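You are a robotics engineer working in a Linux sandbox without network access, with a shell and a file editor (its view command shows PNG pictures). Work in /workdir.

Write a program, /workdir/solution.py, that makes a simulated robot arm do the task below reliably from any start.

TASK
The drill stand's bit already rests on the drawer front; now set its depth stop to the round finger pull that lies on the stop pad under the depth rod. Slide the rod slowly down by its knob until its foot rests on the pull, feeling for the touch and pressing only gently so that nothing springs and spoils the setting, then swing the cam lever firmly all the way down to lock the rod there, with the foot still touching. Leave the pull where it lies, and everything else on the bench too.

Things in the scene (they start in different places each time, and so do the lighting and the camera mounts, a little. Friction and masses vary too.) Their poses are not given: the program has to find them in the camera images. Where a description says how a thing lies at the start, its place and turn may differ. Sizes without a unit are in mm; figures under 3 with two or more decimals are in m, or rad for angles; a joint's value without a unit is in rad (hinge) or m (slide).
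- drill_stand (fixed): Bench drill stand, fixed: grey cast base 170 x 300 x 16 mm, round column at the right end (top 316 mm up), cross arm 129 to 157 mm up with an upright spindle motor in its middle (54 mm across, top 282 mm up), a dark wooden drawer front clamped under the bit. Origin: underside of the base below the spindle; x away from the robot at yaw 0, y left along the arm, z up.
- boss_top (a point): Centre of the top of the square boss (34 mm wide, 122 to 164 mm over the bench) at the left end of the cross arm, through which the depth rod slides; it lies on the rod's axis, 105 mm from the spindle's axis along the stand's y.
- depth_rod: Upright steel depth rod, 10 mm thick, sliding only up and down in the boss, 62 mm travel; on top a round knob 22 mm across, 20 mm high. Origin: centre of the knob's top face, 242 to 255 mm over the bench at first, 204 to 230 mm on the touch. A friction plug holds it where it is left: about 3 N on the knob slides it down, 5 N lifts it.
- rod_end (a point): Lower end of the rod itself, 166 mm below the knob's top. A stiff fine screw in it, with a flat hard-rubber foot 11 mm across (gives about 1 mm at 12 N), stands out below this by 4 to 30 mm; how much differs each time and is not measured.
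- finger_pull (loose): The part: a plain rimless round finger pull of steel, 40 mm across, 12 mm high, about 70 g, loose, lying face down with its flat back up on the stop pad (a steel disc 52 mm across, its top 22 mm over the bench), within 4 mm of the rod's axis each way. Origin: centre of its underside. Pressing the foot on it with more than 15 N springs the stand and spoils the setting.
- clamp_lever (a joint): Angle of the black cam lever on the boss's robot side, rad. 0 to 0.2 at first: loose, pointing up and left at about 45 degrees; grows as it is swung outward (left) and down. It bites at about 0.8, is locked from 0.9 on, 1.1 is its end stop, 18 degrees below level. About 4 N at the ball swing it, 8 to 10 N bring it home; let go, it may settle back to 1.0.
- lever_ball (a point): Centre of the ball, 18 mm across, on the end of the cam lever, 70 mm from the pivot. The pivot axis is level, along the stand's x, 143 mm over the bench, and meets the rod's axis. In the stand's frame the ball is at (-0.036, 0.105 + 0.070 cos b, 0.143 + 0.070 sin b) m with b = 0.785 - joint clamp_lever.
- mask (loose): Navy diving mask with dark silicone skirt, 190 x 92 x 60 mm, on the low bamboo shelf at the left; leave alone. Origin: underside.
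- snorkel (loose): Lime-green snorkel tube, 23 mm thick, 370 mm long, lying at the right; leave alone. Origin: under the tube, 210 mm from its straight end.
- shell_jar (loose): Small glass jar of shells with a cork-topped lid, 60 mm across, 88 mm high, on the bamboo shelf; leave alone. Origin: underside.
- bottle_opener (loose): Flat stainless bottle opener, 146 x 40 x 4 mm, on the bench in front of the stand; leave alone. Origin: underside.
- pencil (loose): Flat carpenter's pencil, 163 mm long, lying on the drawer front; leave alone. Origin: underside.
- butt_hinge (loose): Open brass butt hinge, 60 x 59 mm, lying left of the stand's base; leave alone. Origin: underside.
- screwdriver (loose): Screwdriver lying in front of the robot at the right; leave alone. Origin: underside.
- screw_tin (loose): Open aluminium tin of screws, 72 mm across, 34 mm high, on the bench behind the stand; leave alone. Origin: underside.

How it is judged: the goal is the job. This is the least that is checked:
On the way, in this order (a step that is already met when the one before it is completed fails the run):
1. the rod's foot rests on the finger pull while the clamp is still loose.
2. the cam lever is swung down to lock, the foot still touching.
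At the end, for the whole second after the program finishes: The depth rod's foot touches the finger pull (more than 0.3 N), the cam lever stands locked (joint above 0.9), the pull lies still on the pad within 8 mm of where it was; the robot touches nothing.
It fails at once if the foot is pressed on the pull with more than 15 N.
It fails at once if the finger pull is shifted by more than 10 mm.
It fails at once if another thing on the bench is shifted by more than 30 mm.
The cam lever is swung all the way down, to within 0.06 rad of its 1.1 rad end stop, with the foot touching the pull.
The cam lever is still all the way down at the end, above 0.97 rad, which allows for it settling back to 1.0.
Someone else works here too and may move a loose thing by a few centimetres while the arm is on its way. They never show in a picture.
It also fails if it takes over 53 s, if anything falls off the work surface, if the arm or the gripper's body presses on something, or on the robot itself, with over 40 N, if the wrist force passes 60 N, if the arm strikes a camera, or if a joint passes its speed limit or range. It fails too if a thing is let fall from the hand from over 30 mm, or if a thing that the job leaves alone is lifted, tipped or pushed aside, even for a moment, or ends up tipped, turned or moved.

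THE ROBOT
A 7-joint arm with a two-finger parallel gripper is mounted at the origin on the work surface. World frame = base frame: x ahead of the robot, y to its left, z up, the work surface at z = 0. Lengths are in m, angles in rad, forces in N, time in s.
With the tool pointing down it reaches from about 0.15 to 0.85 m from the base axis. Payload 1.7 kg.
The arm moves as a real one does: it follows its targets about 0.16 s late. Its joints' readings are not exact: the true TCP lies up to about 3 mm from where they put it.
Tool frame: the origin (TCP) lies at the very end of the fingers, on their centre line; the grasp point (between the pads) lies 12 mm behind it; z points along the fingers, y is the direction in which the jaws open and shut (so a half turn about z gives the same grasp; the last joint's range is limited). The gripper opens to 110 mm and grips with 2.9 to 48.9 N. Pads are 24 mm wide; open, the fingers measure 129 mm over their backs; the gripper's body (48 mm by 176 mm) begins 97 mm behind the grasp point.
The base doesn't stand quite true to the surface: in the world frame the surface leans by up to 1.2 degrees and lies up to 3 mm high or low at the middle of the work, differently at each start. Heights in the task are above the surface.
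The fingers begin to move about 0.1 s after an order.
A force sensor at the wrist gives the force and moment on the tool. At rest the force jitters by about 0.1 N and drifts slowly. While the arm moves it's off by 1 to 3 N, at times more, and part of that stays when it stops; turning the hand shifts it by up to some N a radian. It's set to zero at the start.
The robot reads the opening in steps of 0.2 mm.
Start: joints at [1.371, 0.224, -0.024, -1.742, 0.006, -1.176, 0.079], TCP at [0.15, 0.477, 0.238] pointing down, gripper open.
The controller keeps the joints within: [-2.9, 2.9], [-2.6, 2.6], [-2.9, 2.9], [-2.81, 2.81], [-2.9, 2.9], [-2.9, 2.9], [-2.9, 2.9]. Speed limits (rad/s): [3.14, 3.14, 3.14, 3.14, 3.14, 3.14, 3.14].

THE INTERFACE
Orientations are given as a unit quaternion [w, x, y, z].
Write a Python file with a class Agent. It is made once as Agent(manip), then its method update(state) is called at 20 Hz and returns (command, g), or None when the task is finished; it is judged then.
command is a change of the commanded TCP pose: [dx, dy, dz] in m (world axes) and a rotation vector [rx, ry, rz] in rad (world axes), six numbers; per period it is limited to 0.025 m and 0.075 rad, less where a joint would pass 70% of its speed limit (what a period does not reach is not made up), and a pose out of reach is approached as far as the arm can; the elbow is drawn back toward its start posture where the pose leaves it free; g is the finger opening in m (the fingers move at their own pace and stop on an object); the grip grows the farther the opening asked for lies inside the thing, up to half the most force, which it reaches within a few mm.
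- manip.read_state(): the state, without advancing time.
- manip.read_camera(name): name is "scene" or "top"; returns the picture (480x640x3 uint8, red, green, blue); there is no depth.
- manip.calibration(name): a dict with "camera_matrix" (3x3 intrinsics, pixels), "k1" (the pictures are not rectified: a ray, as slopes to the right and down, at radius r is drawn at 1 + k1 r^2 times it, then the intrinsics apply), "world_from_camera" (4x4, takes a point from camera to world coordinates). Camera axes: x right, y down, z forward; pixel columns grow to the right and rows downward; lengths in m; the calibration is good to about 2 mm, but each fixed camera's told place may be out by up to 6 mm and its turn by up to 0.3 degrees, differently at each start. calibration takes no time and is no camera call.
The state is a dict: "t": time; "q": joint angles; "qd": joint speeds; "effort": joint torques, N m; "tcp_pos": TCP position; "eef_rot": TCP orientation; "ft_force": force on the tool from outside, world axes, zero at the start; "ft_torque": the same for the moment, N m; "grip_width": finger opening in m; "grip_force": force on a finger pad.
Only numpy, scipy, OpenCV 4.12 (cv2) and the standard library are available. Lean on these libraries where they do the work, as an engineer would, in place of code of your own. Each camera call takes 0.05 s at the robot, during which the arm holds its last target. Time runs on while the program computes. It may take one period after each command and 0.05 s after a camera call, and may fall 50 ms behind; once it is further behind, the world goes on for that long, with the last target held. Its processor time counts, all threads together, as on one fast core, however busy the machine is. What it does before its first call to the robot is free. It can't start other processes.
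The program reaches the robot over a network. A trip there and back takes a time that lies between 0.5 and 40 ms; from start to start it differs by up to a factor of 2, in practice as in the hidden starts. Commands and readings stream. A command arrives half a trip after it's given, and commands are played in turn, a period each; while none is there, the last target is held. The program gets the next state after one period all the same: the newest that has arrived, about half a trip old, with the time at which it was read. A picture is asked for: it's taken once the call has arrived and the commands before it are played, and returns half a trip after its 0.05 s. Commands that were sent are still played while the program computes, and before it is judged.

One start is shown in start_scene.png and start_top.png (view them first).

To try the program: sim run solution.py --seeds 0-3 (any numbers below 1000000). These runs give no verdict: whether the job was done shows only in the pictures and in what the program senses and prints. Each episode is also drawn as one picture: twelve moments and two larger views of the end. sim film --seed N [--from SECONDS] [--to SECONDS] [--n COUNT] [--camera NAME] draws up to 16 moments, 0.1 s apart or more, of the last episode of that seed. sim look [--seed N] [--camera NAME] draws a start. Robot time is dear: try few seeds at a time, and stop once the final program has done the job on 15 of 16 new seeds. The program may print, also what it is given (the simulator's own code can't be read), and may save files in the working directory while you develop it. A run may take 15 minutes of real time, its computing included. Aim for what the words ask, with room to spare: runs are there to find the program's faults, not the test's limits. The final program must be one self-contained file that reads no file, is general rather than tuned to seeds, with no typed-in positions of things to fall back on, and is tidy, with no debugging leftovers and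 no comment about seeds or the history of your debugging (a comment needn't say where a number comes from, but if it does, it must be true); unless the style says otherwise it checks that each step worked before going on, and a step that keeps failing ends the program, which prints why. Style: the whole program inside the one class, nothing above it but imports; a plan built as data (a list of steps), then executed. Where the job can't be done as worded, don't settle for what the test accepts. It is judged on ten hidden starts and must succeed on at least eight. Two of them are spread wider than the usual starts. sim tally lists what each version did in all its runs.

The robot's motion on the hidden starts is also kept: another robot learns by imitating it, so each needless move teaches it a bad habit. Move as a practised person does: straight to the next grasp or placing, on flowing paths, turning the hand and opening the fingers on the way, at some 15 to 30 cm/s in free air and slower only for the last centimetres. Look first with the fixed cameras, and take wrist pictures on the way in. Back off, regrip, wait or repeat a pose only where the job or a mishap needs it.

View /workdir/start_scene.png

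View /workdir/start_top.png

```bash
cd /workdir; ls -la; sim --help; sim run --help; sim look --help; sim film --help; nproc; python3 -c "import matplotlib; print(1)"
```

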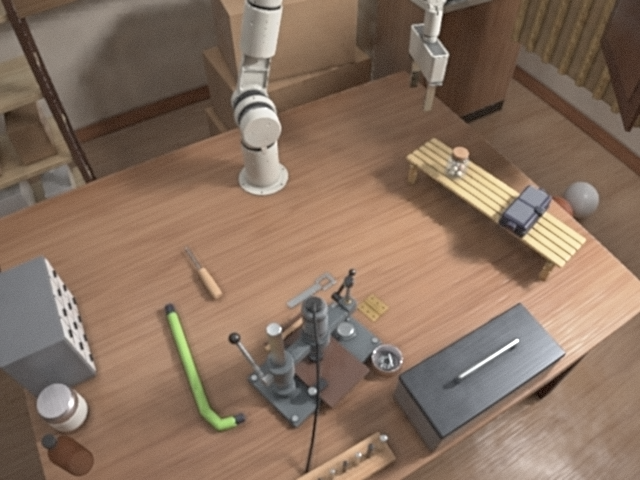

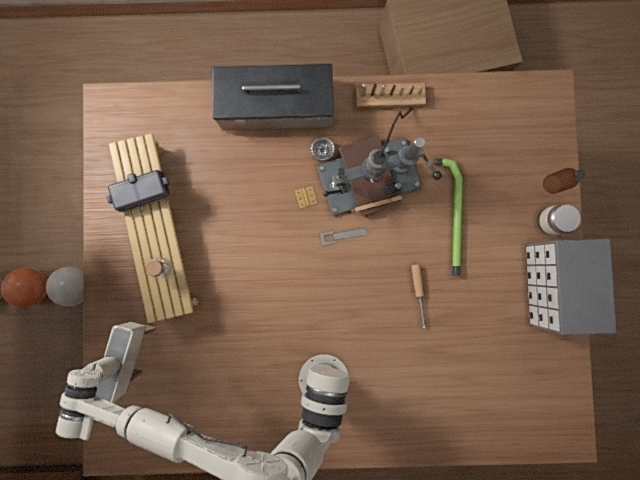

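```text
total 888
drwxr-xr-x  3 agent agent   4096 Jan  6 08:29 .
drwxr-xr-x 23 root  root    4096 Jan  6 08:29 ..
drwxr-xr-x  2 agent agent   4096 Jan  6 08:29 pics
-rw-r--r--  1 agent agent 452818 Jan  1  1970 start_scene.png
-rw-r--r--  1 agent agent 442163 Jan  1  1970 start_top.png
usage: sim [-h] {run,look,film,tally} ...

positional arguments:
  {run,look,film,tally}

options:
  -h, --help            show this help message and exit
usage: sim run [-h] [--seeds SEEDS] [--film] program

positional arguments:
  program

options:
  -h, --help     show this help message and exit
  --seeds SEEDS
  --film
usage: sim look [-h] [--seed SEED] [--camera CAMERA]

options:
  -h, --help       show this help message and exit
  --seed SEED
  --camera CAMERA
usage: sim film [-h] [--seed SEED] [--from START] [--to STOP] [--n N]
                [--camera CAMERA]

options:
  -h, --help       show this help message and exit
  --seed SEED
  --from START
  --to STOP
  --n N
  --camera CAMERA
4
Traceback (most recent call last):
  File "<string>", line 1, in <module>
    import matplotlib; print(1)
    ^^^^^^^^^^^^^^^^^
ModuleNotFoundError: No module named 'matplotlib'
```

```bash
cd /workdir; mkdir -p data; cat > probe.py <<'E'
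import numpy as np, pickle, os
class Agent:
    def __init__(s, m):
        s.m=m
    def update(s, st):
        d={'st':st}
        for c in ('scene','top'):
            d[c]=[s.m.read_camera(c) for _ in range(2)]; d[c+'_cal']=s.m.calibration(c)
        n=len([f for f in os.listdir('/workdir/data') if f.startswith('p')])
        pickle.dump(d,open('/workdir/data/p%02d.pkl'%n,'wb'))
        if n<2: print(st, d['scene_cal'], d['top_cal'])
        print(n, st['tcp_pos'])
        return None
E
time sim run probe.py --seeds 0-1; ls data pics; sim tally
```

```text
seed 0: ran (1.65 s)
  peaks (forces smoothed over 0.04 s; joint_speed as a share of its limit): {'wrist_N': 0.02, 'joint_speed': 0.0}
  printed:
    {'t': 0.0, 'q': array([ 1.37069954,  0.22428581, -0.02384719, -1.74298277,  0.00580396,
           -1.17575961,  0.07920217]), 'qd': array([-0.00114172, -0.0005795 , -0.00097277,  0.00105542,  0.00069628,
           -0.00071658,  0.00055694]), 'effort': array([-3.26585030e-02, -1.89075136e+01, -8.11356904e-01,  1.03431988e+01,
           -4.73629214e-01,  1.02818201e-04,  1.53147860e-02]), 'tcp_pos': array([0.14994437, 0.47664501, 0.23789409]), 'eef_rot': array([ 4.27880016e-04,  8.06254374e-01,  5.91568606e-01, -5.34236915e-04]), 'ft_force': array([0., 0., 0.]), 'ft_torque': array([-0.00443074, -0.00286597, -0.00666453]), 'grip_force': 0.0, 'grip_width': 0.110374} {'camera_matrix': array([[503.43428521,   0.        , 328.1665207 ],
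           [  0.        , 503.43428521, 231.35833509],
           [  0.        ,   0.        ,   1.        ]]), 'k1': -0.12982976851389696, 'world_from_camera': array([[ 0.52343593,  0.67508573, -0.51987891,  1.10670802],
           [ 0.85198008, -0.40605769,  0.33052549, -0.41267988],
           [ 0.01203221, -0.61593539, -0.78770478,  1.17571177],
           [ 0.        ,  0.        ,  0.        ,  1.        ]])} {'camera_matrix': array([[480.33803412,   0.        , 318.11893755],
           [  0.        , 480.33803412, 239.38372317],
           [  0.        ,   0.        ,   1.        ]]), 'k1': 0.010248227199033441, 'world_from_camera': array([[-0.00735555, -0.99709989,  0.0757477 ,  0.34663669],
           [-0.99992666,  0.00806292,  0.00903695, -0.01524317],
           [-0.00962149, -0.07567567, -0.99708606,  1.53995115],
           [ 0.        ,  0.        ,  0.        ,  1.        ]])}
    1 [0.14994437 0.47664501 0.23789409]
seed 1: ran (1.6 s)
  peaks (forces smoothed over 0.04 s; joint_speed as a share of its limit): {'wrist_N': 0.02, 'joint_speed': 0.0}
  printed:
    {'t': 0.0, 'q': array([ 1.3707142 ,  0.22360967, -0.02384264, -1.7424537 ,  0.00580921,
           -1.17576483,  0.07919947]), 'qd': array([-1.10648194e-03, -2.39319135e-05,  1.44133121e-03,  1.60741362e-03,
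            8.09794420e-04,  5.00973953e-04,  7.39752626e-04]), 'effort': array([-3.33186337e-01, -2.10882909e+01, -9.07424796e-01,  1.18333656e+01,
           -4.84898436e-01,  3.98364472e-02,  1.50572192e-02]), 'tcp_pos': array([0.14999212, 0.4769116 , 0.23843714]), 'eef_rot': array([ 2.66813073e-05,  8.06247871e-01,  5.91577858e-01, -8.81172232e-05]), 'ft_force': array([0., 0., 0.]), 'ft_torque': array([ 0.00657663, -0.01504702,  0.00445181]), 'grip_force': 0.0, 'grip_width': 0.110374} {'camera_matrix': array([[503.43428521,   0.        , 328.1665207 ],
           [  0.        , 503.43428521, 231.35833509],
           [  0.        ,   0.        ,   1.        ]]), 'k1': -0.12982976851389696, 'world_from_camera': array([[ 0.54574383,  0.64164486, -0.53893928,  1.12786077],
           [ 0.83794647, -0.42024104,  0.34819992, -0.41973703],
           [-0.00306371, -0.64163023, -0.767008  ,  1.12867967],
           [ 0.        ,  0.        ,  0.        ,  1.        ]])} {'camera_matrix': array([[480.33803412,   0.        , 318.11893755],
           [  0.        , 480.33803412, 239.38372317],
           [  0.        ,   0.        ,   1.        ]]), 'k1': 0.010248227199033441, 'world_from_camera': array([[-2.01754869e-02, -9.97512955e-01,  6.75341017e-02,
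             3.54430649e-01],
           [-9.99795020e-01,  2.02437985e-02,  3.27241294e-04,
             1.41825404e-02],
           [-1.69357418e-03, -6.75136563e-02, -9.97716913e-01,
             1.56004322e+00],
           [ 0.00000000e+00,  0.00000000e+00,  0.00000000e+00,
             1.00000000e+00]])}
    0 [0.14999212 0.4769116  0.23843714]
2 run
data:
p00.pkl
p01.pkl

pics:
version 1, probe.py: 2 runs, on seeds 0-1; peak wrist force 0 N, highest fall 0 mm, largest shift of a thing to be left alone 0 mm
The program as it stands hasn't run.

real	0m3.952s
user	0m0.033s
sys	0m0.000s
```

```bash
cd /workdir; sim run probe.py --seeds 2-19 | grep -c ran; ls data pics; cat > crop.py <<'E'
import pickle,glob,cv2,numpy as np
def proj(cal,P):
    T=np.linalg.inv(cal['world_from_camera']);p=np.asarray(P)@T[:3,:3].T+T[:3,3]
    xy=p[...,:2]/p[...,2:];xy=xy*(1+cal['k1']*(xy**2).sum(-1,keepdims=True));K=cal['camera_matrix']
    return xy*K[0,0]+K[:2,2]
if __name__=='__main__':
  fs=sorted(glob.glob('data/p*.pkl'))
  for c in ('scene','top'):
    ims=[]
    for f in fs[:12]:
        d=pickle.load(open(f,'rb'));u,v=proj(d[c+'_cal'],[.55,-.08,.12]).astype(int)
        ims.append(cv2.resize(cv2.getRectSubPix(d[c][0],(200,200),(float(u),float(v))),None,fx=2.5,fy=2.5,interpolation=cv2.INTER_CUBIC))
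    cv2.imwrite(c+'.png',np.vstack([np.hstack(ims[i:i+4]) for i in (0,4,8)])[...,::-1])
E
python3 crop.py
```

View /workdir/scene.png

View /workdir/top.png

```text
18
data:
p00.pkl
p01.pkl
p02.pkl
p03.pkl
p04.pkl
p05.pkl
p06.pkl
p07.pkl
p08.pkl
p09.pkl
p10.pkl
p11.pkl
p12.pkl
p13.pkl
p14.pkl
p15.pkl
p16.pkl
p17.pkl
p18.pkl
p19.pkl

pics:
```

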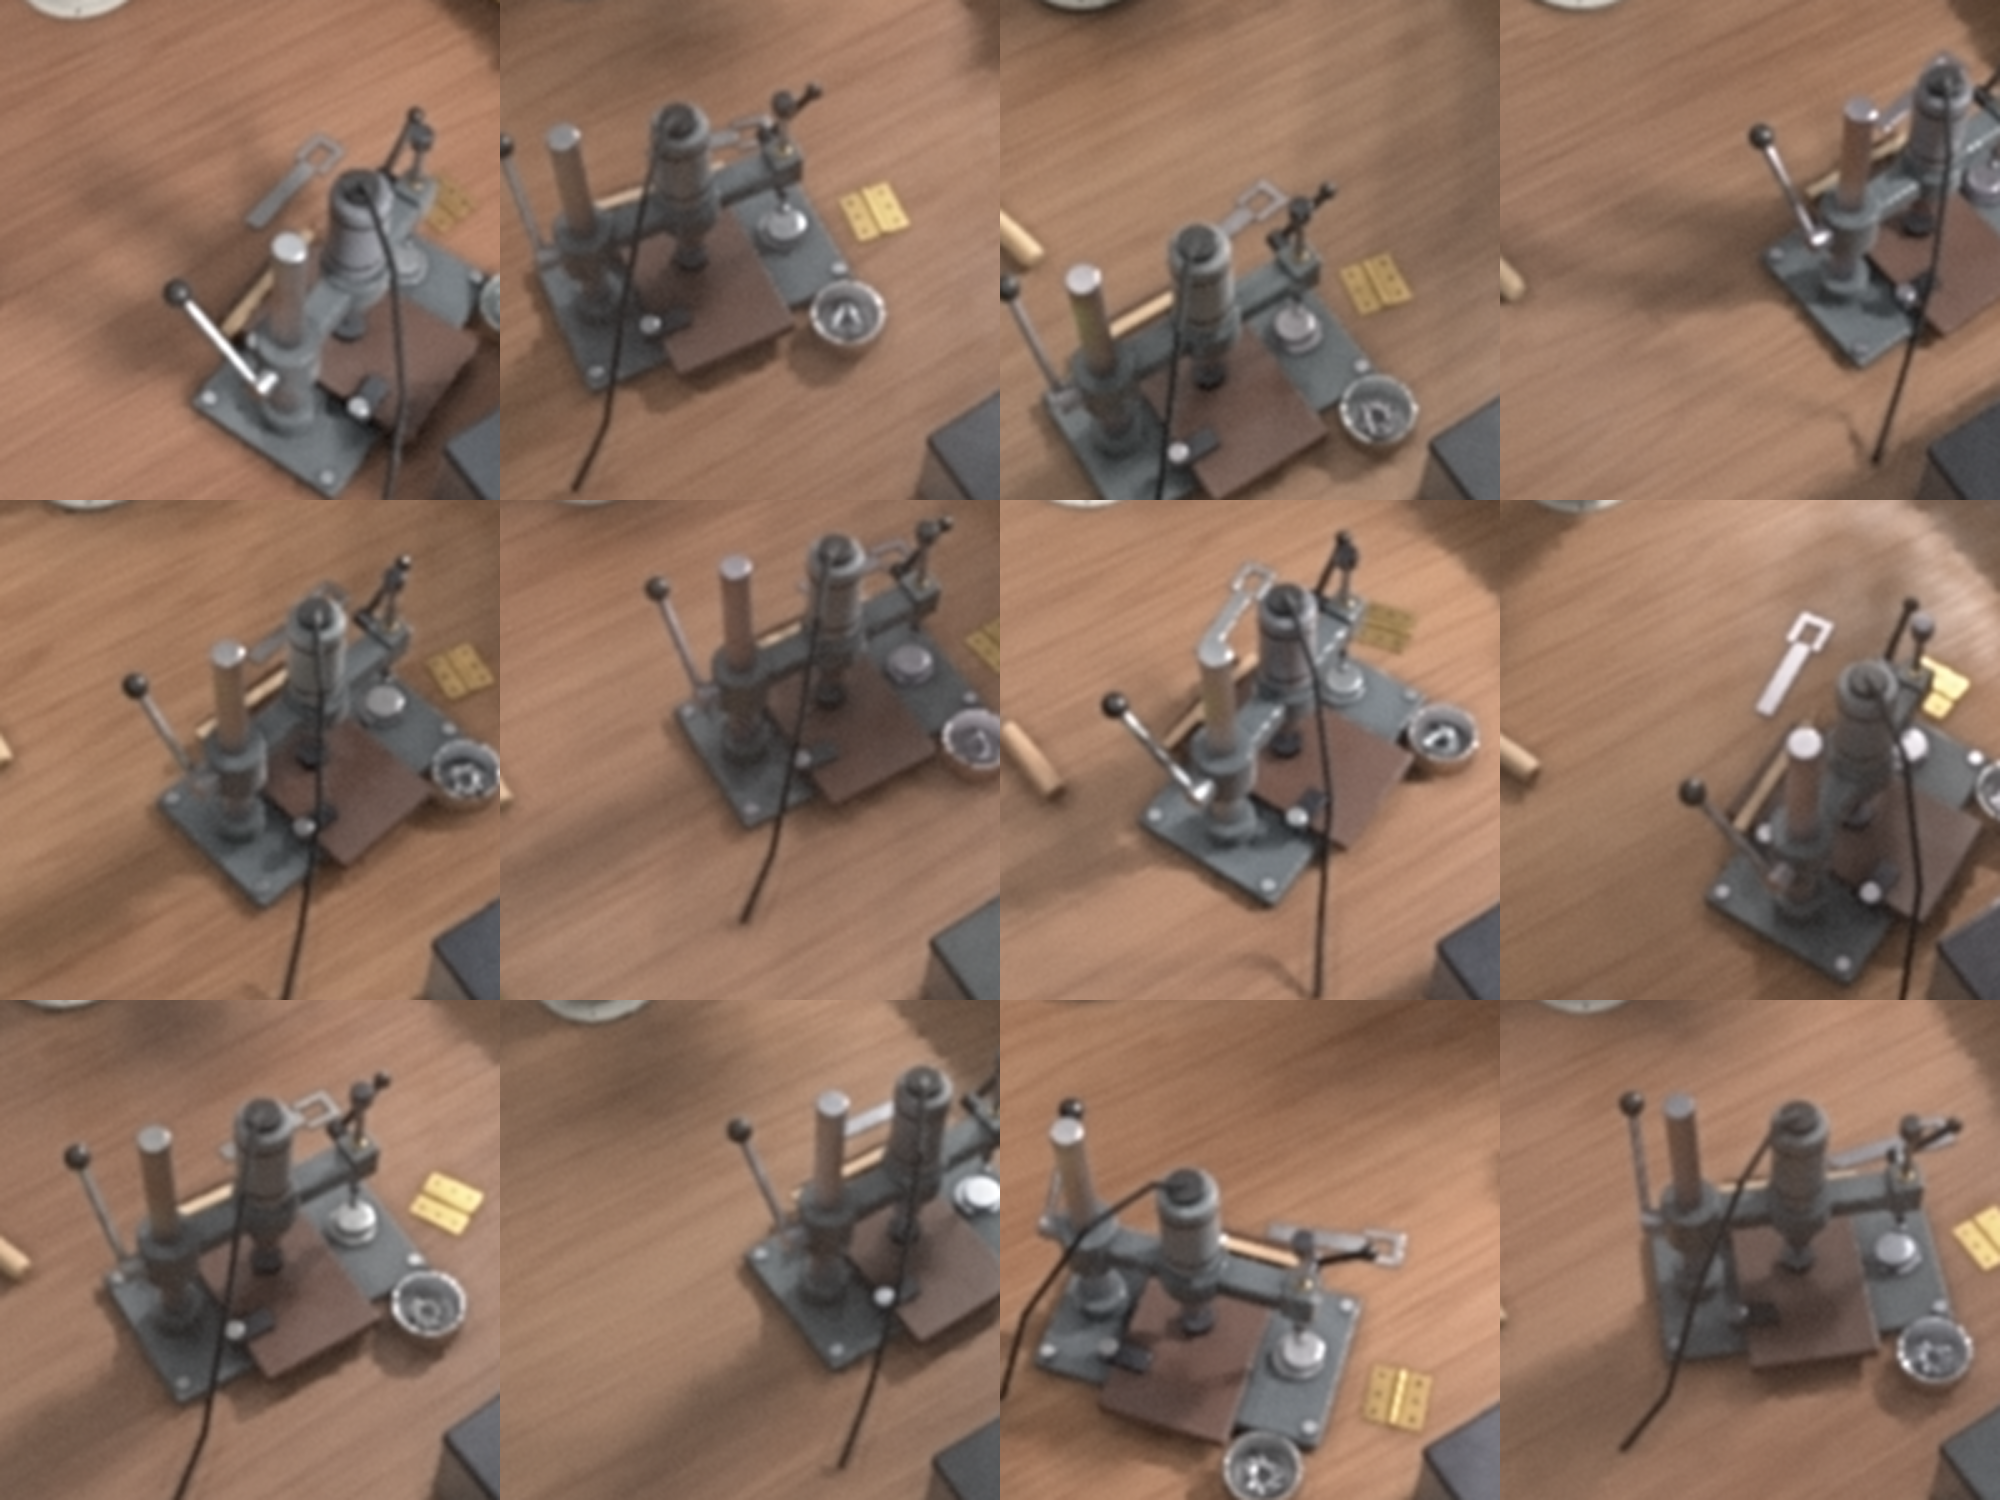

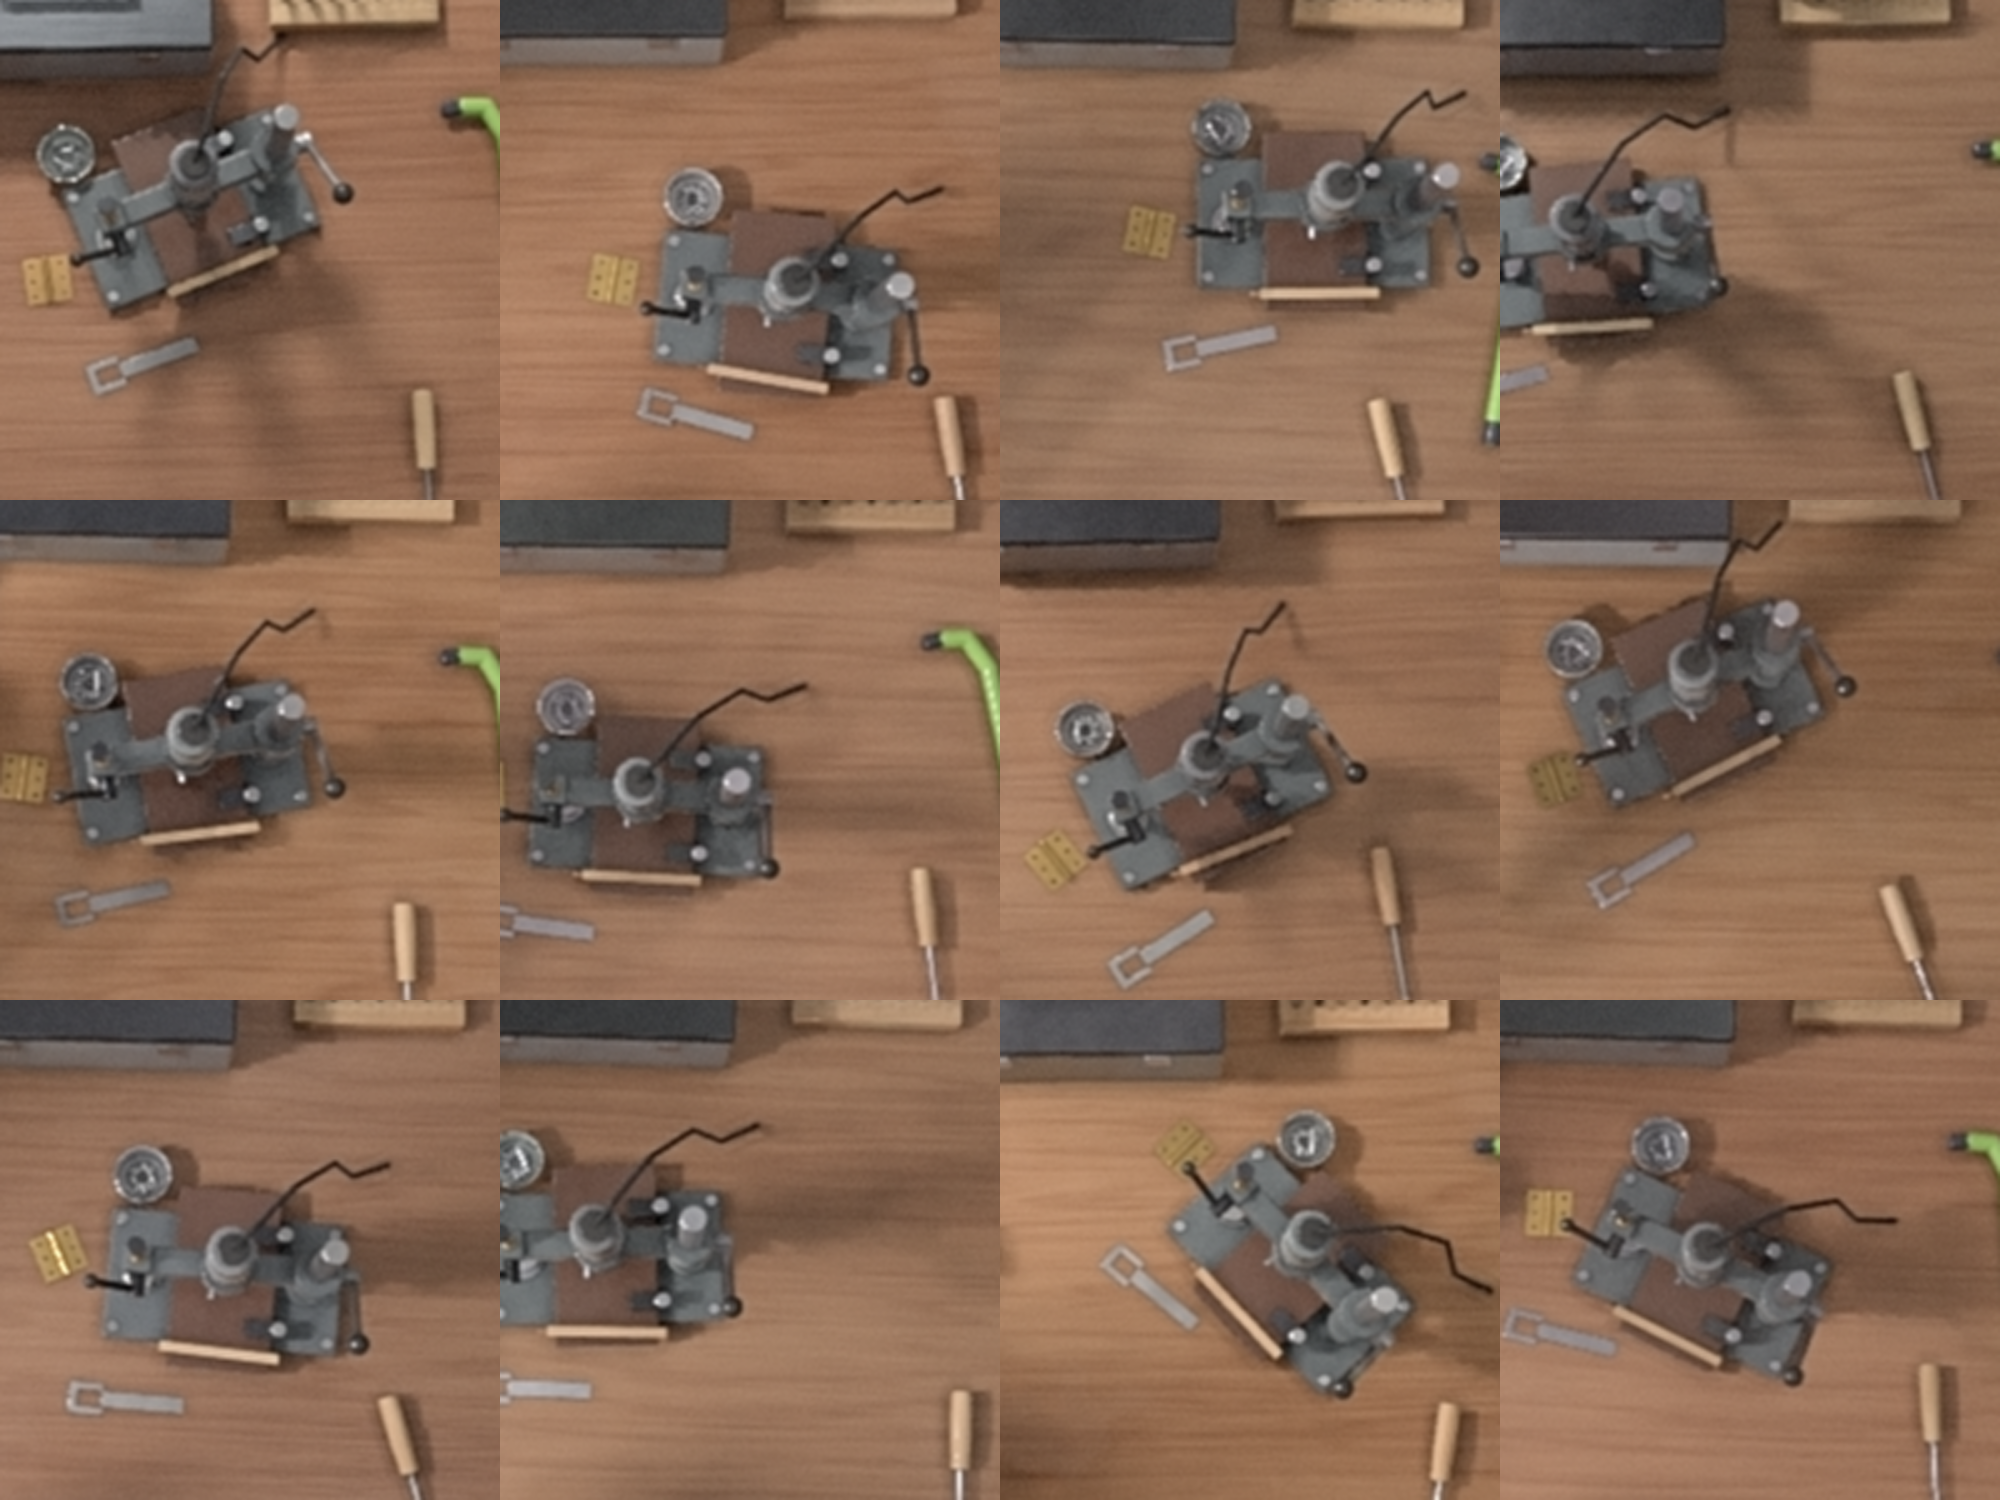

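```bash
cd /workdir; cat > v2.py <<'E'
from crop import *
rows=[]
for i in (1,10):
  d=pickle.load(open('data/p%02d.pkl'%i,'rb'));r=[]
  for c in ('scene','top'):
    im=np.mean(d[c],0).astype(np.float32)
    u,v=proj(d[c+'_cal'],[.52,-.12,.12]).astype(int)
    a=cv2.getRectSubPix(im,(190,150),(float(u),float(v)))
    r.append(cv2.resize(a,None,fx=5,fy=5,interpolation=cv2.INTER_CUBIC)*1.3)
  rows.append(np.hstack(r))
cv2.imwrite('a.png',np.vstack(rows)[...,::-1])
rows=[]
for i in (0,7,10):
  d=pickle.load(open('data/p%02d.pkl'%i,'rb'));r=[]
  for c in ('scene','top'):
    im=d[c][0].astype(np.float32)
    g=(im[...,0]-im[...,2])/(im[...,0]+im[...,2]+10)
    r.append(np.clip(g*600+60,0,255))
  rows.append(np.hstack(r))
cv2.imwrite('b.png',np.vstack(rows))
E
python3 v2.py
```

View /workdir/a.png

View /workdir/b.png

```text
[ WARN:0@0.166] global loadsave.cpp:1063 imwrite_ Unsupported depth image for selected encoder is fallbacked to CV_8U.
```

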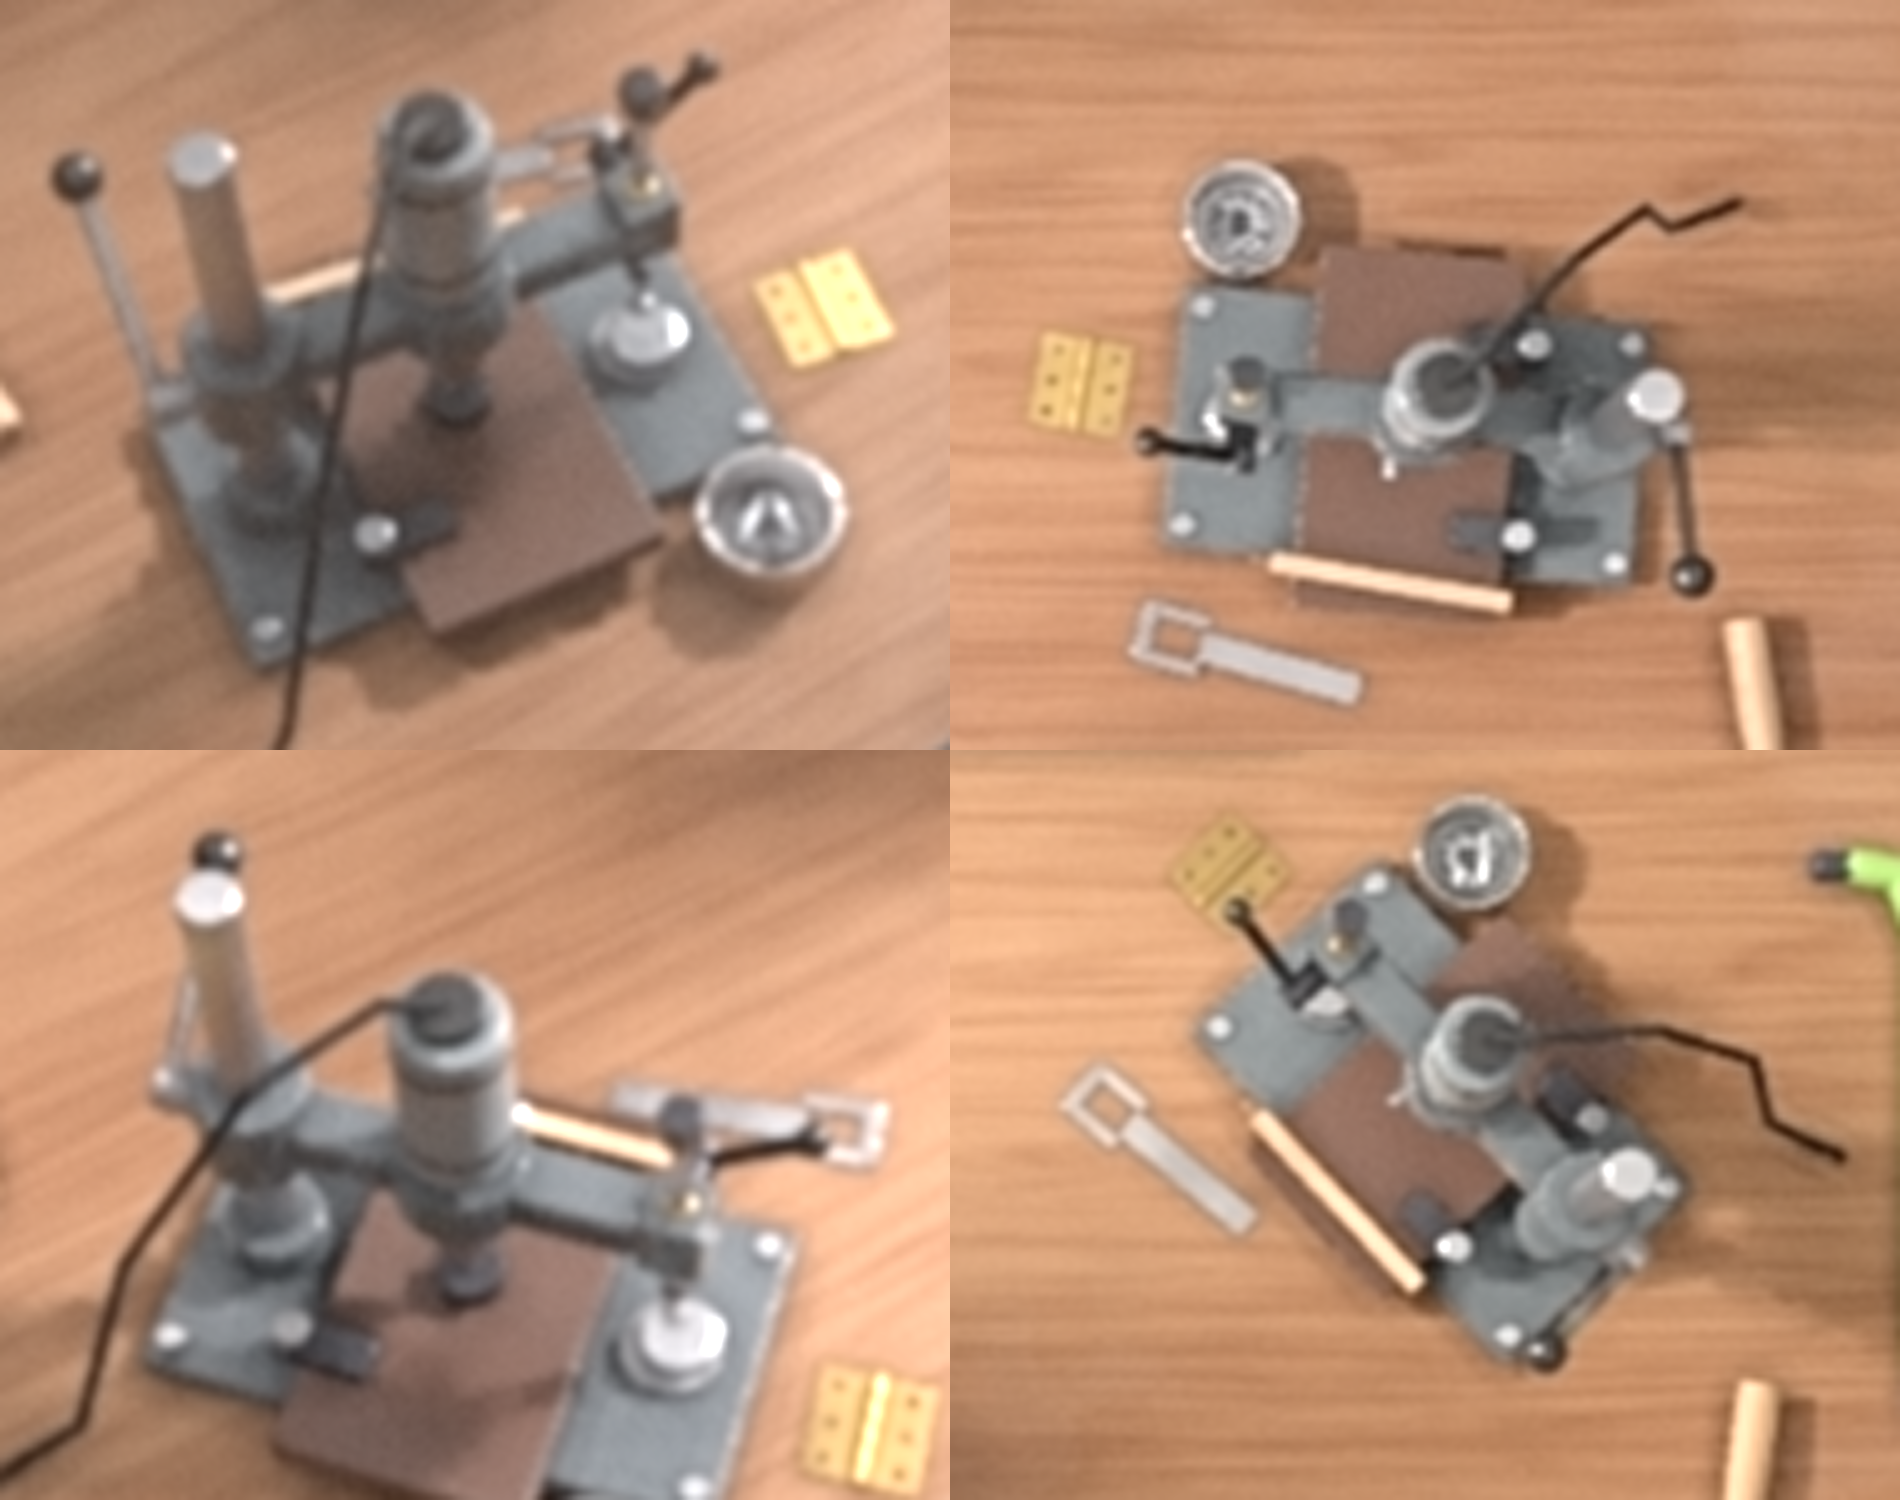

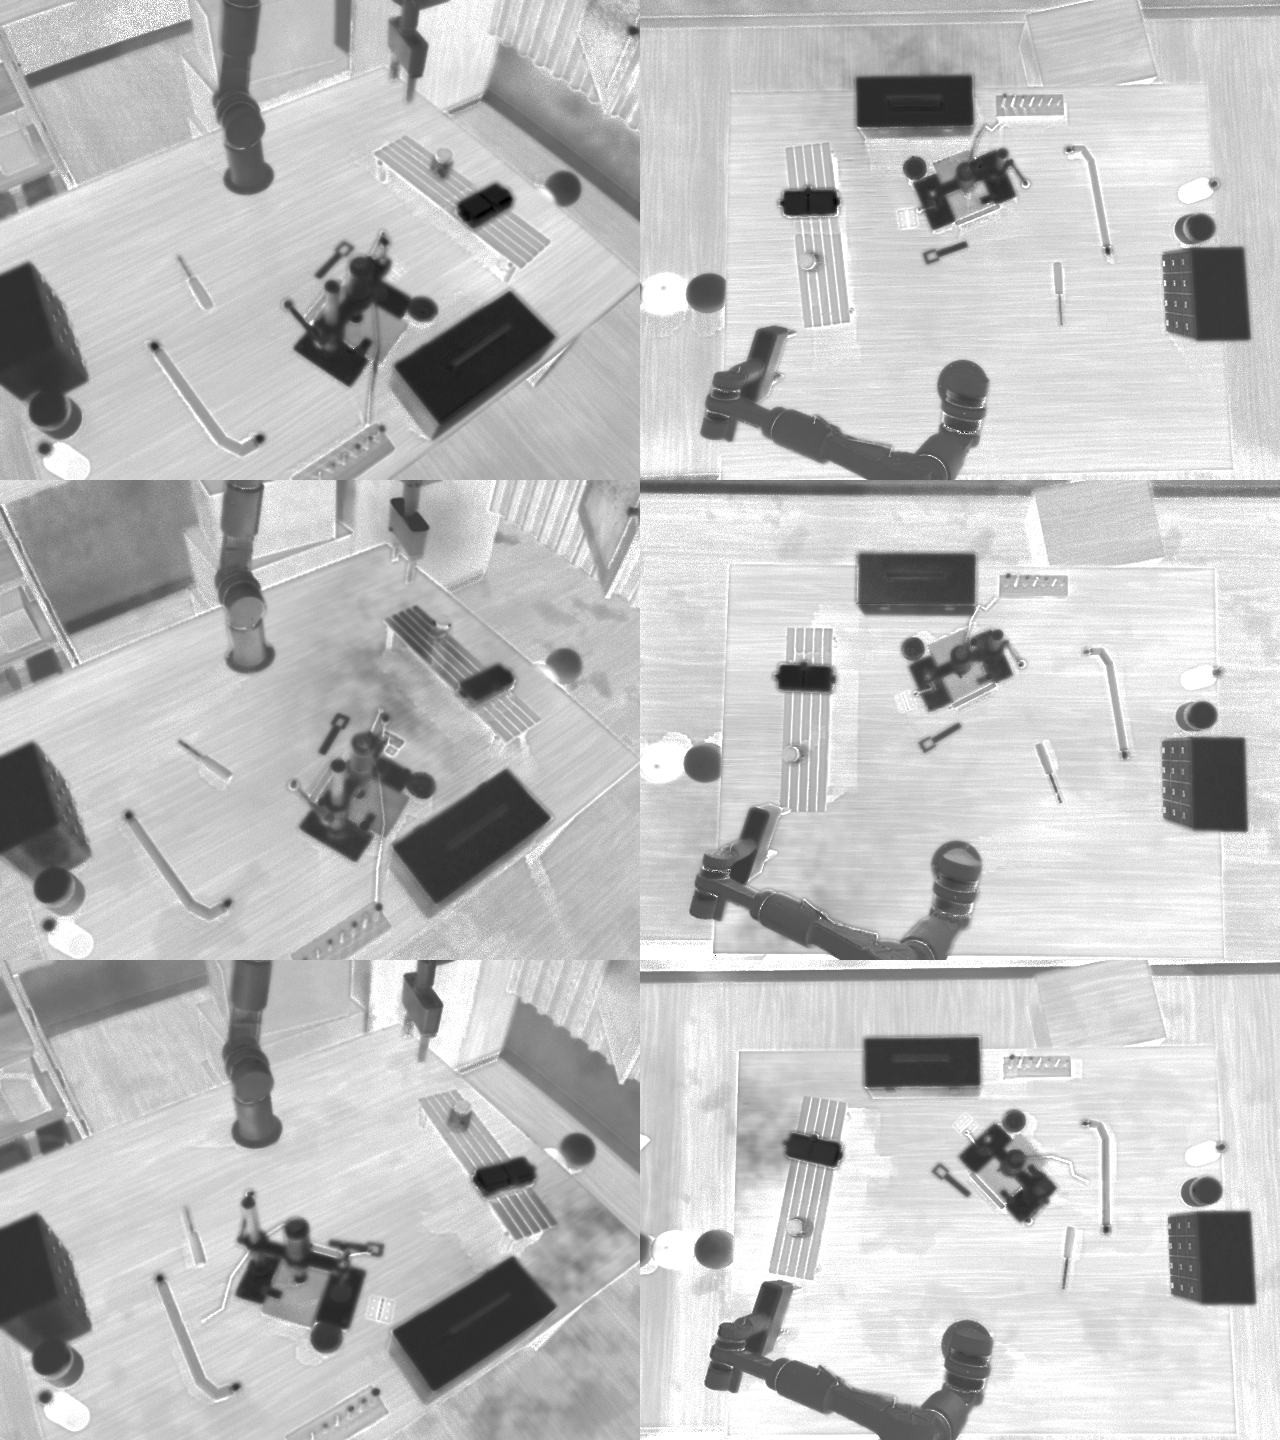

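```bash
cd /workdir; cat > v3.py <<'E'
from crop import *
import time
def Rz(a): c,s=np.cos(a),np.sin(a);return np.array([[c,-s,0],[s,c,0],[0,0,1]])
def coarse(im,cal):
    im=cv2.GaussianBlur(im.astype(np.float32),(0,0),1)
    g=(im[...,0]-im[...,2])/(im[...,0]+im[...,2]+10)
    s=.005
    X,Y=np.meshgrid(np.arange(.1,1.,s),np.arange(-.6,.6,s),indexing='ij')
    uv=proj(cal,np.stack([X,Y,X*0+.016],-1)).astype(np.float32)
    G=cv2.remap(g,uv[...,0],uv[...,1],cv2.INTER_LINEAR,borderMode=cv2.BORDER_REPLICATE)
    a=np.arange(-40,41)*s;U,V=np.meshgrid(a,a,indexing='ij');best=[]
    for yaw in np.radians(np.arange(-80,81,4)):
        x=U*np.cos(yaw)+V*np.sin(yaw);y=-U*np.sin(yaw)+V*np.cos(yaw)
        T=-((abs(x)<.085)&(abs(y)<.15)&((abs(y)>.06)|(abs(x-.015)<.025))).astype(np.float32)
        r=cv2.matchTemplate(G,T,cv2.TM_CCOEFF_NORMED);i,j=np.unravel_index(r.argmax(),r.shape)
        best.append((r[i,j],X[i+40,j+40],Y[i+40,j+40],yaw))
    return max(best)
if __name__=='__main__':
  D=[pickle.load(open(f,'rb')) for f in sorted(glob.glob('data/p*.pkl'))]
  ims=[];C=[]
  for d in D:
    t=time.time();b=coarse(d['top'][0],d['top_cal']);print(np.round(b,3),time.time()-t);C.append(b)
    x,y=np.meshgrid(np.arange(.15,-.15,-.001),np.arange(.2,-.2,-.001),indexing='ij')
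    P=np.stack([x,y,x*0+.018],-1)@Rz(b[3]).T+[b[1],b[2],0]
    uv=proj(d['top_cal'],P).astype(np.float32)
    ims.append(cv2.remap(d['top'][0],uv[...,0],uv[...,1],cv2.INTER_CUBIC))
  np.save('C.npy',C)
  cv2.imwrite('a.png',np.vstack([np.hstack(ims[i:i+4]) for i in range(0,20,4)])[...,::-1])
E
python3 v3.py
```

View /workdir/a.png

```text
[ 0.743  0.625 -0.01   0.349] 0.036470651626586914
[ 0.8    0.495 -0.115 -0.14 ] 0.02650141716003418
[ 0.793  0.61  -0.165  0.07 ] 0.031210899353027344
[0.794 0.57  0.12  0.07 ] 0.029473543167114258
[ 0.796  0.555 -0.005  0.14 ] 0.025902271270751953
[ 0.805  0.49   0.045 -0.07 ] 0.026256322860717773
[ 0.836  0.525 -0.02   0.419] 0.02441692352294922
[ 0.736  0.625 -0.01   0.419] 0.02601480484008789
[ 0.809  0.53  -0.05  -0.07 ] 0.026707887649536133
[0.797 0.555 0.1   0.07 ] 0.02520608901977539
[ 0.792  0.545 -0.14  -0.838] 0.02668476104736328
[ 0.803  0.535 -0.02  -0.419] 0.026756763458251953
[ 0.805  0.495 -0.015  0.07 ] 0.0423123836517334
[0.788 0.59  0.01  0.209] 0.03925514221191406
[ 0.794  0.555 -0.2   -0.209] 0.02972126007080078
[ 0.793  0.58  -0.005  0.279] 0.026204824447631836
[ 0.797  0.495 -0.03  -0.489] 0.02850174903869629
[ 0.803  0.58  -0.035 -0.07 ] 0.025330066680908203
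[ 0.808  0.52  -0.065  0.   ] 0.026325702667236328
[ 0.817  0.54  -0.015 -0.768] 0.027405261993408203
```

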